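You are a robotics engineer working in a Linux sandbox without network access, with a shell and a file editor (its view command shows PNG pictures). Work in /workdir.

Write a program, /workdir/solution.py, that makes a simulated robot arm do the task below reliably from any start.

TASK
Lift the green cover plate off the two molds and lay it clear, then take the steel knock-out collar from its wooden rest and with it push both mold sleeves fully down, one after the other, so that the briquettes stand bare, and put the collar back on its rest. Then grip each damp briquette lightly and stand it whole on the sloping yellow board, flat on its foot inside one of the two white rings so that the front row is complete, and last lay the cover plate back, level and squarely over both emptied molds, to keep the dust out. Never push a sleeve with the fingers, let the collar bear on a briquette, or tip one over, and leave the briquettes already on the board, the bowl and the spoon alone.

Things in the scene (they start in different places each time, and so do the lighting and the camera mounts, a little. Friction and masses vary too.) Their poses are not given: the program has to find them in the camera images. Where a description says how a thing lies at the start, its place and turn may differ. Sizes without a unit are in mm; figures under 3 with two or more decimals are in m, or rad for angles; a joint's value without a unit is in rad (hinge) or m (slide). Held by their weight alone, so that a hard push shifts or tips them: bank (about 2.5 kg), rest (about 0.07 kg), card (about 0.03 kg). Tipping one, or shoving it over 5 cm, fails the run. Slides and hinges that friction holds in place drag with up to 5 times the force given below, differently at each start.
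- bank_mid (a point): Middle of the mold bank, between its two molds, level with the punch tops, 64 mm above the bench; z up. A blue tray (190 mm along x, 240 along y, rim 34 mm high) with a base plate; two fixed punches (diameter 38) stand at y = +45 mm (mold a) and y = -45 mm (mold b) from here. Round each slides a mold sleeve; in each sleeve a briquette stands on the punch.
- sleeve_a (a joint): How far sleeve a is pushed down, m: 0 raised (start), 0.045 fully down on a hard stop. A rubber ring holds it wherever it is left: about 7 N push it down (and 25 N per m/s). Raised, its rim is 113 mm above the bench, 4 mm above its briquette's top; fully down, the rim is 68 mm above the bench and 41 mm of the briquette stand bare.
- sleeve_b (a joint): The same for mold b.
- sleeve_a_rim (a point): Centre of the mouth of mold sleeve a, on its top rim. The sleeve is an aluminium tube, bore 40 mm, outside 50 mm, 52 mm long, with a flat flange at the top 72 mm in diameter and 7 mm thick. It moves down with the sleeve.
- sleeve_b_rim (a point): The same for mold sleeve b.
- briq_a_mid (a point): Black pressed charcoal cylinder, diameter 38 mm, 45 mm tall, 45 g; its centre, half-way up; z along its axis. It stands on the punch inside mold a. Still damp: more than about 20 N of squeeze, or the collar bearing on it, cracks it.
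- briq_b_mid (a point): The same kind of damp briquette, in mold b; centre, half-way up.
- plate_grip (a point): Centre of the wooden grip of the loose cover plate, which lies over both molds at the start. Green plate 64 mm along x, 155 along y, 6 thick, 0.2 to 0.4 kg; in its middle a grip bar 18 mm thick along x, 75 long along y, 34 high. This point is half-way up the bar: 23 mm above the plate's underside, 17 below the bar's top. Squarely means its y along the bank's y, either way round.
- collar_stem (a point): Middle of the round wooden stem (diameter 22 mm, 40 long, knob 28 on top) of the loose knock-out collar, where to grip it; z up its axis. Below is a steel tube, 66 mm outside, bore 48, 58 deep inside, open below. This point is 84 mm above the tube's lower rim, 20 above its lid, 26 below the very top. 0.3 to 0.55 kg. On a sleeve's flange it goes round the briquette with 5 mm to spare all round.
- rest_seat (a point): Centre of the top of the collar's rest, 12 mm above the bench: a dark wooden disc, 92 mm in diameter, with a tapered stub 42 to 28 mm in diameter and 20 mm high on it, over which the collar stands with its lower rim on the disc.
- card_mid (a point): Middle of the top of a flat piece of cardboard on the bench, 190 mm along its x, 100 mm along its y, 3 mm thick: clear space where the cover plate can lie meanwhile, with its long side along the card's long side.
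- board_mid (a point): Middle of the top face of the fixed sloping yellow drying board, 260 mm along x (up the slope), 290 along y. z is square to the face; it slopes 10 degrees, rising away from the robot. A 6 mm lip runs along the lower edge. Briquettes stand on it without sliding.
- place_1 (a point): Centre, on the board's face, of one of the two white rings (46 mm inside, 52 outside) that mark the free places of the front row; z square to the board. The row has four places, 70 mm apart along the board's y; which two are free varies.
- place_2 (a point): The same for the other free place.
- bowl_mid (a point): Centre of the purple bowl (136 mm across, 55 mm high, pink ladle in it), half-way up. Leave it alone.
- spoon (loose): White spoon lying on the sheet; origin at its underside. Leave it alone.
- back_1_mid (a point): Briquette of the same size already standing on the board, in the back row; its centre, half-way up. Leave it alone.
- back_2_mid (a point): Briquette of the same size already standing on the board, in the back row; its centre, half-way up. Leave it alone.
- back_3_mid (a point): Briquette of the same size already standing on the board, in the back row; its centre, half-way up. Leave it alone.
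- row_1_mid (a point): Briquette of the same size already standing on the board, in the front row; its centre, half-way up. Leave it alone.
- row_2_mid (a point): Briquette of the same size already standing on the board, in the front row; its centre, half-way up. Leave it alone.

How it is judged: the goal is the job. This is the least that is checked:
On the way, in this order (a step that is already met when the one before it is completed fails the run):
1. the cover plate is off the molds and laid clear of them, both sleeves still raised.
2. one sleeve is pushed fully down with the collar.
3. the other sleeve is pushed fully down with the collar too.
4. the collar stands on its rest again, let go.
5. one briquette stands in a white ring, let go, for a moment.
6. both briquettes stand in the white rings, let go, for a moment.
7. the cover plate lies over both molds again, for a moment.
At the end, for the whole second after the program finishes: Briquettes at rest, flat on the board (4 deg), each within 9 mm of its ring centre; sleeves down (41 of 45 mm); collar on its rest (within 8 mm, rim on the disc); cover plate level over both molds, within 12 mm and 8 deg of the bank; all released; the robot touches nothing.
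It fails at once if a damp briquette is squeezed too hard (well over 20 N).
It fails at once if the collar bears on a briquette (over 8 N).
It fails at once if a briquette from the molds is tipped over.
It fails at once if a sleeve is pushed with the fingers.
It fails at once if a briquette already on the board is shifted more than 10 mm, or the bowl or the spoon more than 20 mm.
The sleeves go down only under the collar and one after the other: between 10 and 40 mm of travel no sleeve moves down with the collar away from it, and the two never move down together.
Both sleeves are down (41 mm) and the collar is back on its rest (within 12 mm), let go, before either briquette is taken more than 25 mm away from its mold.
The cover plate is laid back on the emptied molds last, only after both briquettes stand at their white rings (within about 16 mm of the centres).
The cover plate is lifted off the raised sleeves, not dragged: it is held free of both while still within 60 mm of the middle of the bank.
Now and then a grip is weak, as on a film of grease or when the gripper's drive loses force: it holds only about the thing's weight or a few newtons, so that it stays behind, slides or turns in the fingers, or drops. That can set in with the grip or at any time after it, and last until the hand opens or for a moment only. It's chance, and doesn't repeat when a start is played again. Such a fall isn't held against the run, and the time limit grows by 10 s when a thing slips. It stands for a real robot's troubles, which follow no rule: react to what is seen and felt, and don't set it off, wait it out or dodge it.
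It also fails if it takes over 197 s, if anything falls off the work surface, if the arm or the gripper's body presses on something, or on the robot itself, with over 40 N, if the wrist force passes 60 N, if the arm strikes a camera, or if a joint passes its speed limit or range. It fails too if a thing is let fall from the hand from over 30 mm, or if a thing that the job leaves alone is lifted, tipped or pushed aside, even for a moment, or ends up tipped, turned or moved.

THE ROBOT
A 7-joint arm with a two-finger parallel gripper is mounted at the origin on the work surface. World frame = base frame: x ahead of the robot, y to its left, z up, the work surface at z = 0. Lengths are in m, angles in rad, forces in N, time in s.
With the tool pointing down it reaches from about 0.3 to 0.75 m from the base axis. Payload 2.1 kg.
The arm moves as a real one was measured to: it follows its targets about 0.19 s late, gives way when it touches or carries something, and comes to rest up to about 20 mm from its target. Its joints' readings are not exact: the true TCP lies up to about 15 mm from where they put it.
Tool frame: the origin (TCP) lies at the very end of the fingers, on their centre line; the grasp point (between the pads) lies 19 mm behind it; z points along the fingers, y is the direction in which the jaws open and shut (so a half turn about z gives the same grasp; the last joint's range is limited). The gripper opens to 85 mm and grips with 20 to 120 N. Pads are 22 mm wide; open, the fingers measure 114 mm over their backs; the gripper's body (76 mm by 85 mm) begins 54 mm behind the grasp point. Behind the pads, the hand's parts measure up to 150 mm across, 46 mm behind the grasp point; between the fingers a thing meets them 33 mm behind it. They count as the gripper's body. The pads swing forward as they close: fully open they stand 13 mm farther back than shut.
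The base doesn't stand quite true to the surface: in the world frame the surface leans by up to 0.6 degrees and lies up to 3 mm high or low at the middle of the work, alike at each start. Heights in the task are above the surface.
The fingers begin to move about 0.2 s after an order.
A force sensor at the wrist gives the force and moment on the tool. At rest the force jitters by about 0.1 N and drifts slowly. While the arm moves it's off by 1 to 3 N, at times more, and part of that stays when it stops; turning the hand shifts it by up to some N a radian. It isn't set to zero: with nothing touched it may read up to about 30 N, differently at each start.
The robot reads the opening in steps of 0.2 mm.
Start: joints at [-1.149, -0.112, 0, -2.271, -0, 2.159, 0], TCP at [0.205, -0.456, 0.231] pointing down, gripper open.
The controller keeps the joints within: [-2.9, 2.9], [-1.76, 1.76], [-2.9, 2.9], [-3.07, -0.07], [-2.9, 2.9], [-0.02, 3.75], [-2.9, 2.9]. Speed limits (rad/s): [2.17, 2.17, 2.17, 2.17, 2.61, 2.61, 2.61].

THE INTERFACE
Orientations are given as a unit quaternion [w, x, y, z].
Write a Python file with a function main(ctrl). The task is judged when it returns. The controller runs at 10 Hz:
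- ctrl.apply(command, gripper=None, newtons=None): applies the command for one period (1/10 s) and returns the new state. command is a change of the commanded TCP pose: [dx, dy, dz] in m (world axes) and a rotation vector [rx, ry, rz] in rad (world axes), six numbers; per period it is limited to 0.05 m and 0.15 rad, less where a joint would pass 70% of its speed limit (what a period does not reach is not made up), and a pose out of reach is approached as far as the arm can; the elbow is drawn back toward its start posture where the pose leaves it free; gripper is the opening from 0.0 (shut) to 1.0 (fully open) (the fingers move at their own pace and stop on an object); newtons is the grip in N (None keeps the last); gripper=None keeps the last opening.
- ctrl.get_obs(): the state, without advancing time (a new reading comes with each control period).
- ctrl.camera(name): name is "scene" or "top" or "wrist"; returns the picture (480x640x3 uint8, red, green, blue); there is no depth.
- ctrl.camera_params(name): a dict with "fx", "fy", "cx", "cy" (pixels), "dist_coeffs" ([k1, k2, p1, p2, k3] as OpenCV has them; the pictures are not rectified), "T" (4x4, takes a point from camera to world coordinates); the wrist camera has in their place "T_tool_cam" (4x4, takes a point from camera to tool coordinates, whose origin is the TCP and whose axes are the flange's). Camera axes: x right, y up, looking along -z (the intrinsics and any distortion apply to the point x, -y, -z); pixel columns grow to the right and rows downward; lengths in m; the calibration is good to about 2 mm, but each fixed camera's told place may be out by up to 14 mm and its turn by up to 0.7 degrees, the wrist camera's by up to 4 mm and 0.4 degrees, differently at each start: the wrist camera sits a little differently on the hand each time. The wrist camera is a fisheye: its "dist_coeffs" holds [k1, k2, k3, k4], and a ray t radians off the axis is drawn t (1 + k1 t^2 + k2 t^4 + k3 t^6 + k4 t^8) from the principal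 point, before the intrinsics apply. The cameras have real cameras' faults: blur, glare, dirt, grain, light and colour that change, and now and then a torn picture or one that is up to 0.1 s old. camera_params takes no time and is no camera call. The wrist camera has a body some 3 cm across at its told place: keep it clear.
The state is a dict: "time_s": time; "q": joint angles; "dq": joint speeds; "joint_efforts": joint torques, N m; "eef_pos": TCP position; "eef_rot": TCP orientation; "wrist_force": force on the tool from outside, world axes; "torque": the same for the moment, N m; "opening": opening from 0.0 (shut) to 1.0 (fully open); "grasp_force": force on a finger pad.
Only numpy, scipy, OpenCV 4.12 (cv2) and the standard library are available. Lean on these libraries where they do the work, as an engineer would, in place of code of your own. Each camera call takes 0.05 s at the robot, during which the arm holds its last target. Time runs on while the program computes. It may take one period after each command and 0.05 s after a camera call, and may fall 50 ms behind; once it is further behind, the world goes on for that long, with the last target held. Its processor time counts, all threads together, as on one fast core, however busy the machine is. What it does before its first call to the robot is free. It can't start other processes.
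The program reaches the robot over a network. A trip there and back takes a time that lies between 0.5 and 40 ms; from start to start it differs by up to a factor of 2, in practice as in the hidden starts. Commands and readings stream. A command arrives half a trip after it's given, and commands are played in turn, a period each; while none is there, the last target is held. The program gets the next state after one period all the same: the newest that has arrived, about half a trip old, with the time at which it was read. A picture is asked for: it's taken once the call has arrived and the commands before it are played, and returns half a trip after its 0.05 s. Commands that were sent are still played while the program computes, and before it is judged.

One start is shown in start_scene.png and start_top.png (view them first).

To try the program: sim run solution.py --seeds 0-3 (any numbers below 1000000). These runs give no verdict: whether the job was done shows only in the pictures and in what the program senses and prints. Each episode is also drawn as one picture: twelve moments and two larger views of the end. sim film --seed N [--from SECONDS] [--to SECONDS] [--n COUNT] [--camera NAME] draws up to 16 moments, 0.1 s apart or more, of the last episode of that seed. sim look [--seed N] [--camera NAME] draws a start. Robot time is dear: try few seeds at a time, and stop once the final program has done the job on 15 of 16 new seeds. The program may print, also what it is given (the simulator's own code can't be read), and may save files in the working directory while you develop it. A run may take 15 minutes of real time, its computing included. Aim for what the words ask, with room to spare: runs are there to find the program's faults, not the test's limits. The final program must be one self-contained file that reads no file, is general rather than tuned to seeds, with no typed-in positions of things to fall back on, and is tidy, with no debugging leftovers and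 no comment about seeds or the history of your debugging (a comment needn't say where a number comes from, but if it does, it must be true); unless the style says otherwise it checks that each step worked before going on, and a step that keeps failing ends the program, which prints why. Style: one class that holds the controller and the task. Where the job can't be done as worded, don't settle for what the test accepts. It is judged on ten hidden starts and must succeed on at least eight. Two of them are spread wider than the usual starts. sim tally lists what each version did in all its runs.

View /workdir/start_scene.png

View /workdir/start_top.png

```bash
cd /workdir; ls -la; sim --help; sim run --help; sim look --help; sim film --help; nproc; python3 -c "import cv2,scipy,numpy;print(cv2.__version__,scipy.__version__,numpy.__version__)"
```

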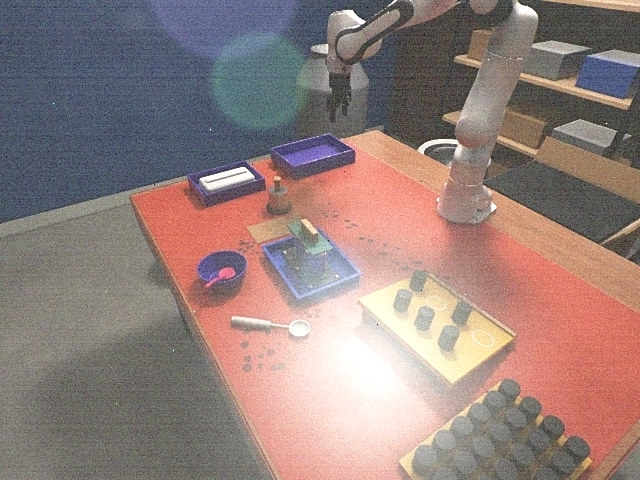

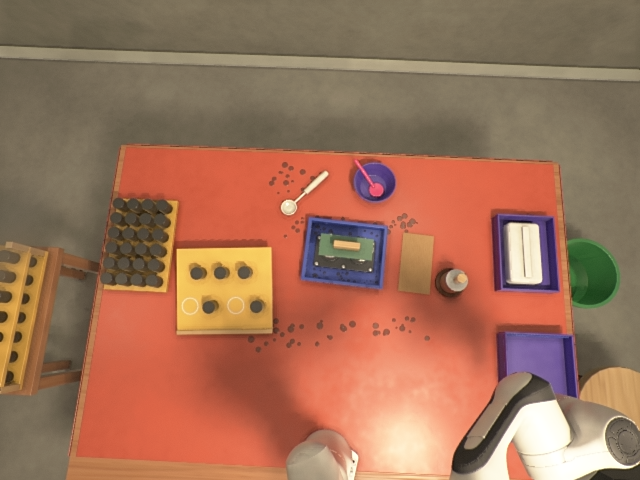

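```text
total 1008
drwxr-xr-x  3 agent agent   4096 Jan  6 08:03 .
drwxr-xr-x 23 root  root    4096 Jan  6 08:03 ..
drwxr-xr-x  2 agent agent   4096 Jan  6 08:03 pics
-rw-r--r--  1 agent agent 655665 Jan  1  1970 start_scene.png
-rw-r--r--  1 agent agent 357261 Jan  1  1970 start_top.png
usage: sim [-h] {run,look,film,tally} ...

positional arguments:
  {run,look,film,tally}

options:
  -h, --help            show this help message and exit
usage: sim run [-h] [--seeds SEEDS] [--film] program

positional arguments:
  program

options:
  -h, --help     show this help message and exit
  --seeds SEEDS
  --film
usage: sim look [-h] [--seed SEED] [--camera CAMERA]

options:
  -h, --help       show this help message and exit
  --seed SEED
  --camera CAMERA
usage: sim film [-h] [--seed SEED] [--from START] [--to STOP] [--n N]
                [--camera CAMERA]

options:
  -h, --help       show this help message and exit
  --seed SEED
  --from START
  --to STOP
  --n N
  --camera CAMERA
4
4.12.0 1.16.1 2.3.5
```

```bash
cd /workdir; for s in 0 1 2 3 4 5 6 7; do sim look --seed $s --camera top; done; sim look --seed 0 --camera wrist; sim look --seed 1; ls -la pics; sim tally
```

```text
picture: /workdir/pics/look_1.png
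picture: /workdir/pics/look_2.png
picture: /workdir/pics/look_3.png
picture: /workdir/pics/look_4.png
picture: /workdir/pics/look_5.png
picture: /workdir/pics/look_6.png
picture: /workdir/pics/look_7.png
picture: /workdir/pics/look_8.png
picture: /workdir/pics/look_9.png
picture: /workdir/pics/look_10.png
total 4104
drwxr-xr-x 2 agent agent   4096 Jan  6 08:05 .
drwxr-xr-x 3 agent agent   4096 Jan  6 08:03 ..
-rw-r--r-- 1 agent agent 354518 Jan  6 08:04 look_1.png
-rw-r--r-- 1 agent agent 472462 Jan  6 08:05 look_10.png
-rw-r--r-- 1 agent agent 365247 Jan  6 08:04 look_2.png
-rw-r--r-- 1 agent agent 512317 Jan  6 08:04 look_3.png
-rw-r--r-- 1 agent agent 399694 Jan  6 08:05 look_4.png
-rw-r--r-- 1 agent agent 354384 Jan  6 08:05 look_5.png
-rw-r--r-- 1 agent agent 350927 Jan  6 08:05 look_6.png
-rw-r--r-- 1 agent agent 564393 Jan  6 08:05 look_7.png
-rw-r--r-- 1 agent agent 361903 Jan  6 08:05 look_8.png
-rw-r--r-- 1 agent agent 437751 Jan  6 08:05 look_9.png
no runs yet
```

```bash
cd /workdir; python3 -c "
import cv2,numpy as np
I=[cv2.imread(f'pics/look_{i}.png') for i in range(1,11)]
print([i.shape for i in I])
cv2.imwrite('m1.png',np.vstack([np.hstack(I[0:2]),np.hstack(I[2:4])]))
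cv2.imwrite('m2.png',np.vstack([np.hstack(I[4:6]),np.hstack(I[6:8])]))
cv2.imwrite('m3.png',np.hstack(I[8:10]))
"
```

View /workdir/m1.png

View /workdir/m2.png

View /workdir/m3.png

```text
[(480, 640, 3), (480, 640, 3), (480, 640, 3), (480, 640, 3), (480, 640, 3), (480, 640, 3), (480, 640, 3), (480, 640, 3), (480, 640, 3), (480, 640, 3)]
```

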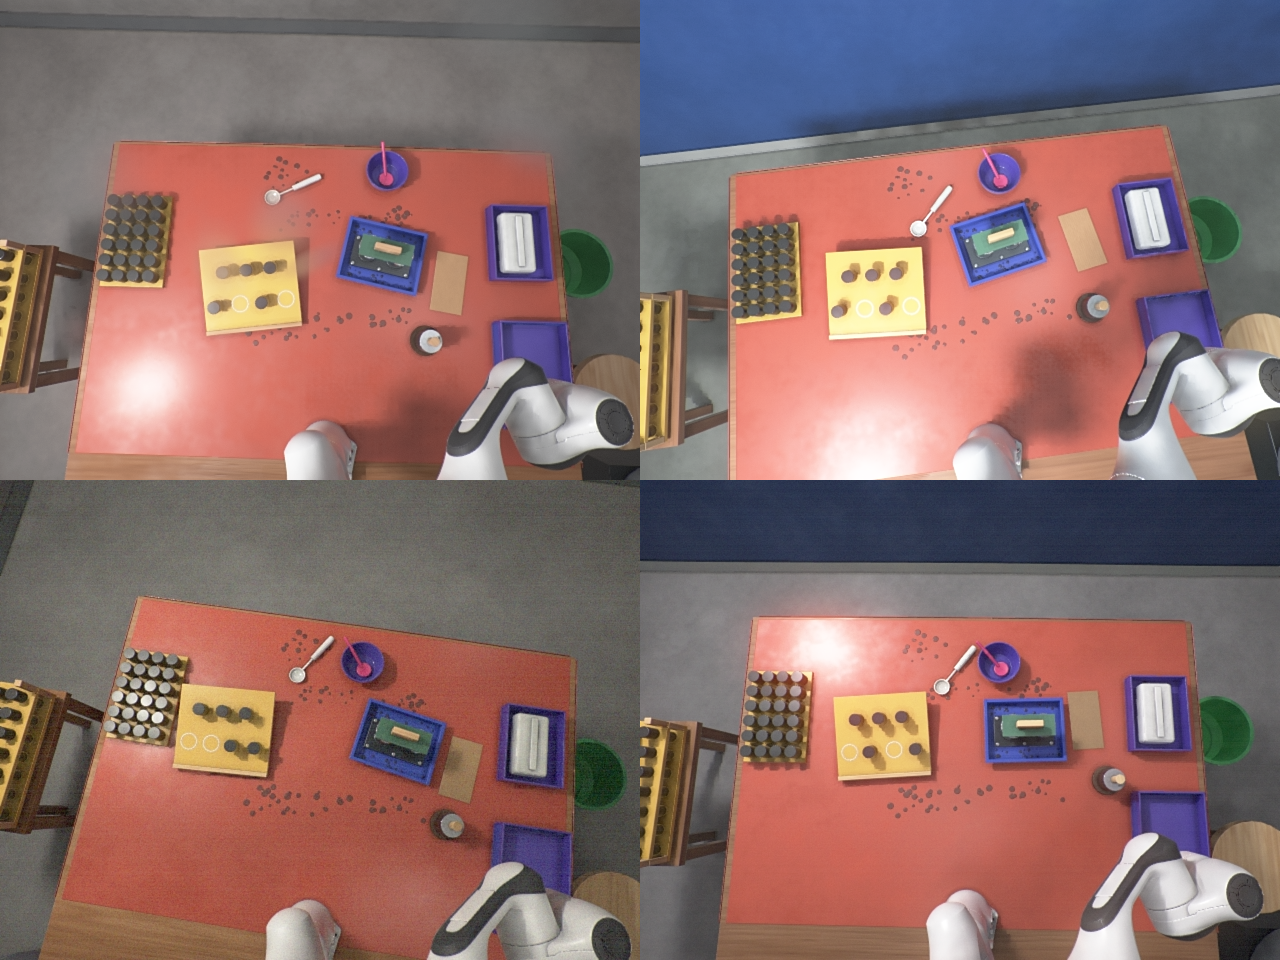

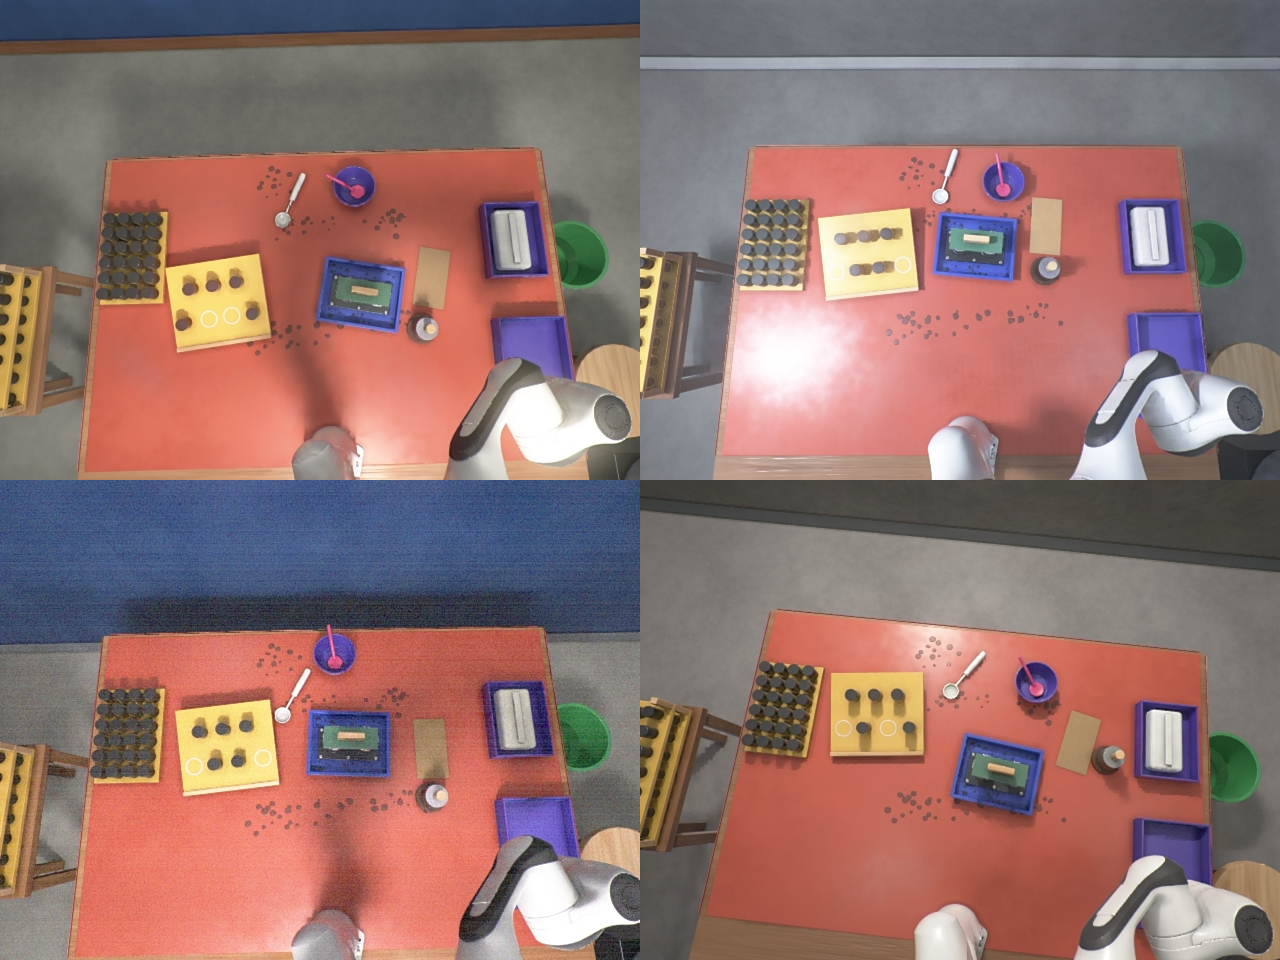

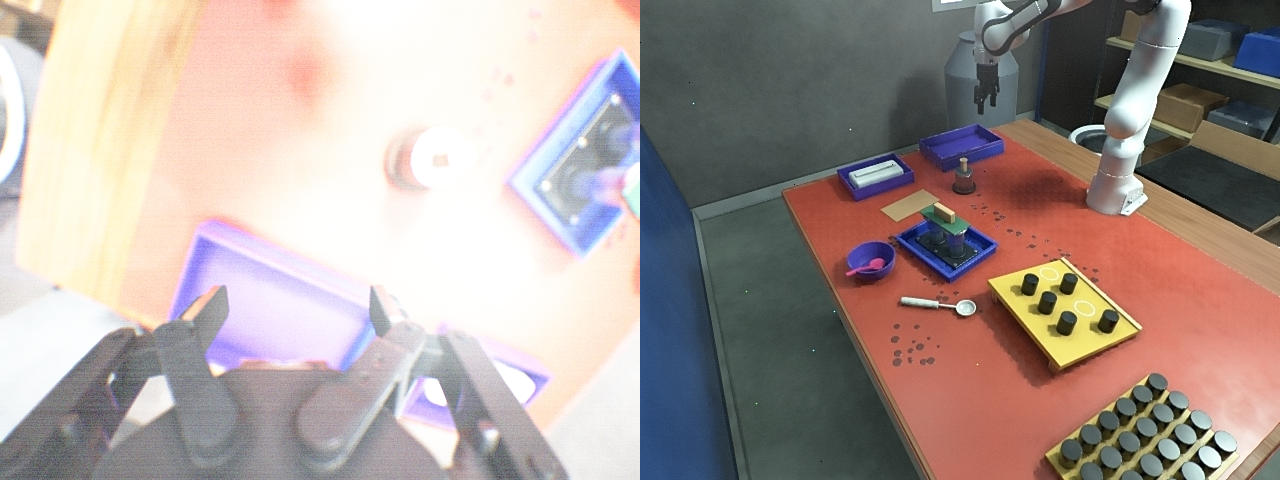

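```bash
cd /workdir; mkdir -p d; cat > e0.py <<'E'
import numpy as np, pickle, cv2, time
def main(ctrl):
    np.set_printoptions(precision=4,suppress=True,linewidth=160)
    P={n:ctrl.camera_params(n) for n in ('top','scene','wrist')}
    print(P); o=ctrl.get_obs(); print(o)
    I={n:ctrl.camera(n) for n in P}
    pickle.dump((P,o,I),open('d/e0_%d.pkl'%int(time.time()),'wb'))
    for k in range(10): o=ctrl.apply([0]*6); print(o['time_s'],o['eef_pos'],o['wrist_force'])
    for k in range(10): o=ctrl.apply([.02,0.01,0.005,0,0,0]); print(o['time_s'],o['eef_pos'],o['wrist_force'])
    for k in range(20): o=ctrl.apply([0]*6,gripper=0.0,newtons=20); print(o['time_s'],o['eef_pos'],o['eef_rot'],o['wrist_force'],o['opening'],o['grasp_force'])
E
time sim run e0.py --seeds 0; ls d pics
```

```text
seed 0: ran (5.45 s)
  peaks (forces smoothed over 0.04 s; joint_speed as a share of its limit): {'wrist_N': 1.93, 'joint_speed': 0.19}
  printed:
    {'top': {'fx': 392.13, 'fy': 391.63, 'cx': 325.23, 'cy': 247.35, 'dist_coeffs': array([-0.0497,  0.0605,  0.0004,  0.0007, -0.0203]), 'T': array([[ 0.0172,  0.9809, -0.1937,  0.3537],
           [-0.9998,  0.0164, -0.0057,  0.0039],
           [-0.0024,  0.1938,  0.981 ,  1.2393],
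           [ 0.    ,  0.    ,  0.    ,  1.    ]])}, 'scene': {'fx': 387.76, 'fy': 387.22, 'cx': 327.84, 'cy': 244.24, 'dist_coeffs': array([0., 0., 0., 0., 0.]), 'T': array([[-0.8179, -0.3607,  0.4483,  1.0414],
           [ 0.5751, -0.5373,  0.6169,  0.6685],
           [ 0.0184,  0.7623,  0.6469,  0.7898],
           [ 0.    ,  0.    ,  0.    ,  1.    ]])}, 'wrist': {'fx': 237.05, 'fy': 237.6, 'cx': 319.5, 'cy': 239.5, 'dist_coeffs': array([0.3497, 0.0012, 0.    , 0.    ]), 'T_tool_cam': array([[ 0.0002, -0.9592, -0.2827, -0.0713],
           [-1.    , -0.0001, -0.0003, -0.0143],
           [ 0.0003,  0.2827, -0.9592, -0.1428],
           [ 0.    ,  0.    ,  0.    ,  1.    ]])}}
    {'time_s': 0.0, 'q': array([-1.149 , -0.1035,  0.    , -2.2701, -0.    ,  2.1593,  0.    ]), 'dq': array([-0.0011, -0.0001, -0.0008,  0.0005,  0.0011,  0.002 , -0.0004]), 'joint_efforts': array([  0.0034, -27.3206,  -0.0897,  23.0497,   0.5761,   2.6454,  -0.0571]), 'eef_pos': array([ 0.2045, -0.4557,  0.2276]), 'eef_rot': array([-0.002 ,  0.8395, -0.5434, -0.003 ]), 'wrist_force': array([  3.3506,   6.3952, -10.7091]), 'torque': array([ 0.1888, -0.0156,  0.0461]), 'grasp_force': 0.0, 'opening': 1.0001170960187353}
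    0.25 [ 0.2045 -0.4557  0.2276] [  3.3035   6.2536 -10.7288]
    0.35 [ 0.2045 -0.4557  0.2276] [  3.4516   6.4989 -10.7268]
    0.45 [ 0.2045 -0.4557  0.2276] [  3.4673   6.3217 -10.6697]
    0.55 [ 0.2045 -0.4557  0.2276] [  3.3465   6.2005 -10.8198]
    0.65 [ 0.2045 -0.4557  0.2276] [  3.3402   6.3768 -10.6726]
    0.75 [ 0.2045 -0.4557  0.2276] [  3.4582   6.4115 -10.5215]
    0.85 [ 0.2045 -0.4557  0.2276] [  3.353    6.3293 -10.7125]
    0.95 [ 0.2045 -0.4557  0.2276] [  3.3547   6.1981 -10.6542]
    1.05 [ 0.2045 -0.4557  0.2276] [  3.2703   6.2543 -10.8018]
    1.15 [ 0.2045 -0.4557  0.2276] [  3.41     6.3526 -10.8098]
    1.25 [ 0.2046 -0.4557  0.2276] [  2.6888   6.094  -10.749 ]
    1.35 [ 0.209  -0.4537  0.2276] [  1.2058   5.918  -11.6269]
    1.45 [ 0.2235 -0.4479  0.2287] [  1.8706   5.0494 -11.246 ]
    1.55 [ 0.2458 -0.4393  0.2317] [  2.8612   6.6703 -10.9131]
    1.65 [ 0.2696 -0.4285  0.2362] [  3.8075   7.1336 -10.259 ]
    1.75 [ 0.2915 -0.4172  0.2417] [  3.6178   7.2237 -11.3728]
    1.85 [ 0.3112 -0.4062  0.248 ] [  3.9626   6.3074 -11.406 ]
    1.95 [ 0.3295 -0.3954  0.2547] [  4.2549   6.4863 -11.3354]
    2.05 [ 0.3479 -0.3847  0.2614] [  4.0641   6.583  -10.708 ]
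    2.15 [ 0.3669 -0.374   0.2675] [  2.5586   7.0788 -11.2717]
    2.25 [ 0.3864 -0.3634  0.2728] [ 0.0072  0.8445 -0.5355  0.0079] [ 4.2417  6.862  -9.8998] 1.0001170960187353 0.0
    2.35 [ 0.4013 -0.3558  0.2759] [ 0.006   0.8452 -0.5344  0.0086] [  4.9218   7.4711 -10.7349] 1.0001170960187353 0.0
    2.45 [ 0.4067 -0.3539  0.276 ] [ 0.0049  0.8457 -0.5336  0.0083] [  3.8917   7.3407 -10.8937] 0.8576346604215457 0.0
    2.55 [ 0.4067 -0.3553  0.275 ] [ 0.0042  0.8451 -0.5346  0.0075] [  3.33     6.4745 -11.0768] 0.6904918032786885 0.0
    2.65 [ 0.4053 -0.3573  0.2742] [ 0.0038  0.8439 -0.5365  0.0068] [  3.5024   6.3141 -11.0567] 0.5151288056206088 0.0
    2.75 [ 0.4044 -0.3585  0.2739] [ 0.0036  0.8431 -0.5377  0.0066] [  3.0421   6.4672 -11.1916] 0.3315456674473068 0.0
    2.85 [ 0.4042 -0.3586  0.2741] [ 0.0035  0.843  -0.5379  0.0066] [  3.0844   6.2609 -11.0251] 0.14248243559718968 0.0
    2.95 [ 0.4045 -0.3583  0.2742] [ 0.0034  0.8432 -0.5375  0.0067] [  3.3755   6.5445 -10.9142] 0.002740046838407494 0.0
    3.05 [ 0.4049 -0.358   0.2742] [ 0.0032  0.8434 -0.5372  0.0068] [  3.4219   6.4563 -10.929 ] 0.0 0.0
    3.15 [ 0.405  -0.3579  0.2743] [ 0.0031  0.8435 -0.537   0.0068] [  3.5184   6.4991 -11.2427] 0.0 0.0
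    3.25 [ 0.405  -0.3578  0.2743] [ 0.003   0.8435 -0.537   0.0068] [  3.458    6.4264 -10.9066] 0.0 0.0
    3.35 [ 0.405  -0.3579  0.2743] [ 0.0029  0.8435 -0.5371  0.0068] [  3.4164   6.4333 -10.7844] 0.0 0.0
    3.45 [ 0.405  -0.3579  0.2743] [ 0.0028  0.8435 -0.5371  0.0068] [  3.3903   6.4906 -11.0715] 0.0 0.0
    3.55 [ 0.405  -0.3579  0.2743] [ 0.0027  0.8435 -0.5371  0.0069] [  3.4108   6.4274 -10.9014] 0.0 0.0
    3.65 [ 0.405  -0.3578  0.2743] [ 0.0026  0.8435 -0.5371  0.0069] [  3.2901   6.5424 -10.9888] 0.0 0.0
    3.75 [ 0.405  -0.3578  0.2744] [ 0.0025  0.8435 -0.537   0.0069] [  3.4056   6.4983 -11.2244] 0.0 0.0
    3.85 [ 0.4051 -0.3578  0.2744] [ 0.0024  0.8435 -0.537   0.007 ] [  3.2733   6.4983 -11.0215] 0.0 0.0
    3.95 [ 0.4051 -0.3577  0.2744] [ 0.0023  0.8436 -0.537   0.007 ] [  3.3213   6.5317 -11.0699] 0.0 0.0
    4.05 [ 0.4051 -0.3577  0.2744] [ 0.0022  0.8436 -0.537   0.007 ] [  3.2749   6.455  -11.1073] 0.0 0.0
    4.15 [ 0.4051 -0.3577  0.2744] [ 0.0021  0.8436 -0.537   0.007 ] [  3.1351   6.6412 -10.9655] 0.0 0.0
seed 0 drawn, picture: /workdir/pics/film_1_0.png
1 run
d:
e0_1799222785.pkl

pics:
film_1_0.png
look_1.png
look_10.png
look_2.png
look_3.png
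look_4.png
look_5.png
look_6.png
look_7.png
look_8.png
look_9.png

real	0m24.427s
user	0m0.048s
sys	0m0.004s
```

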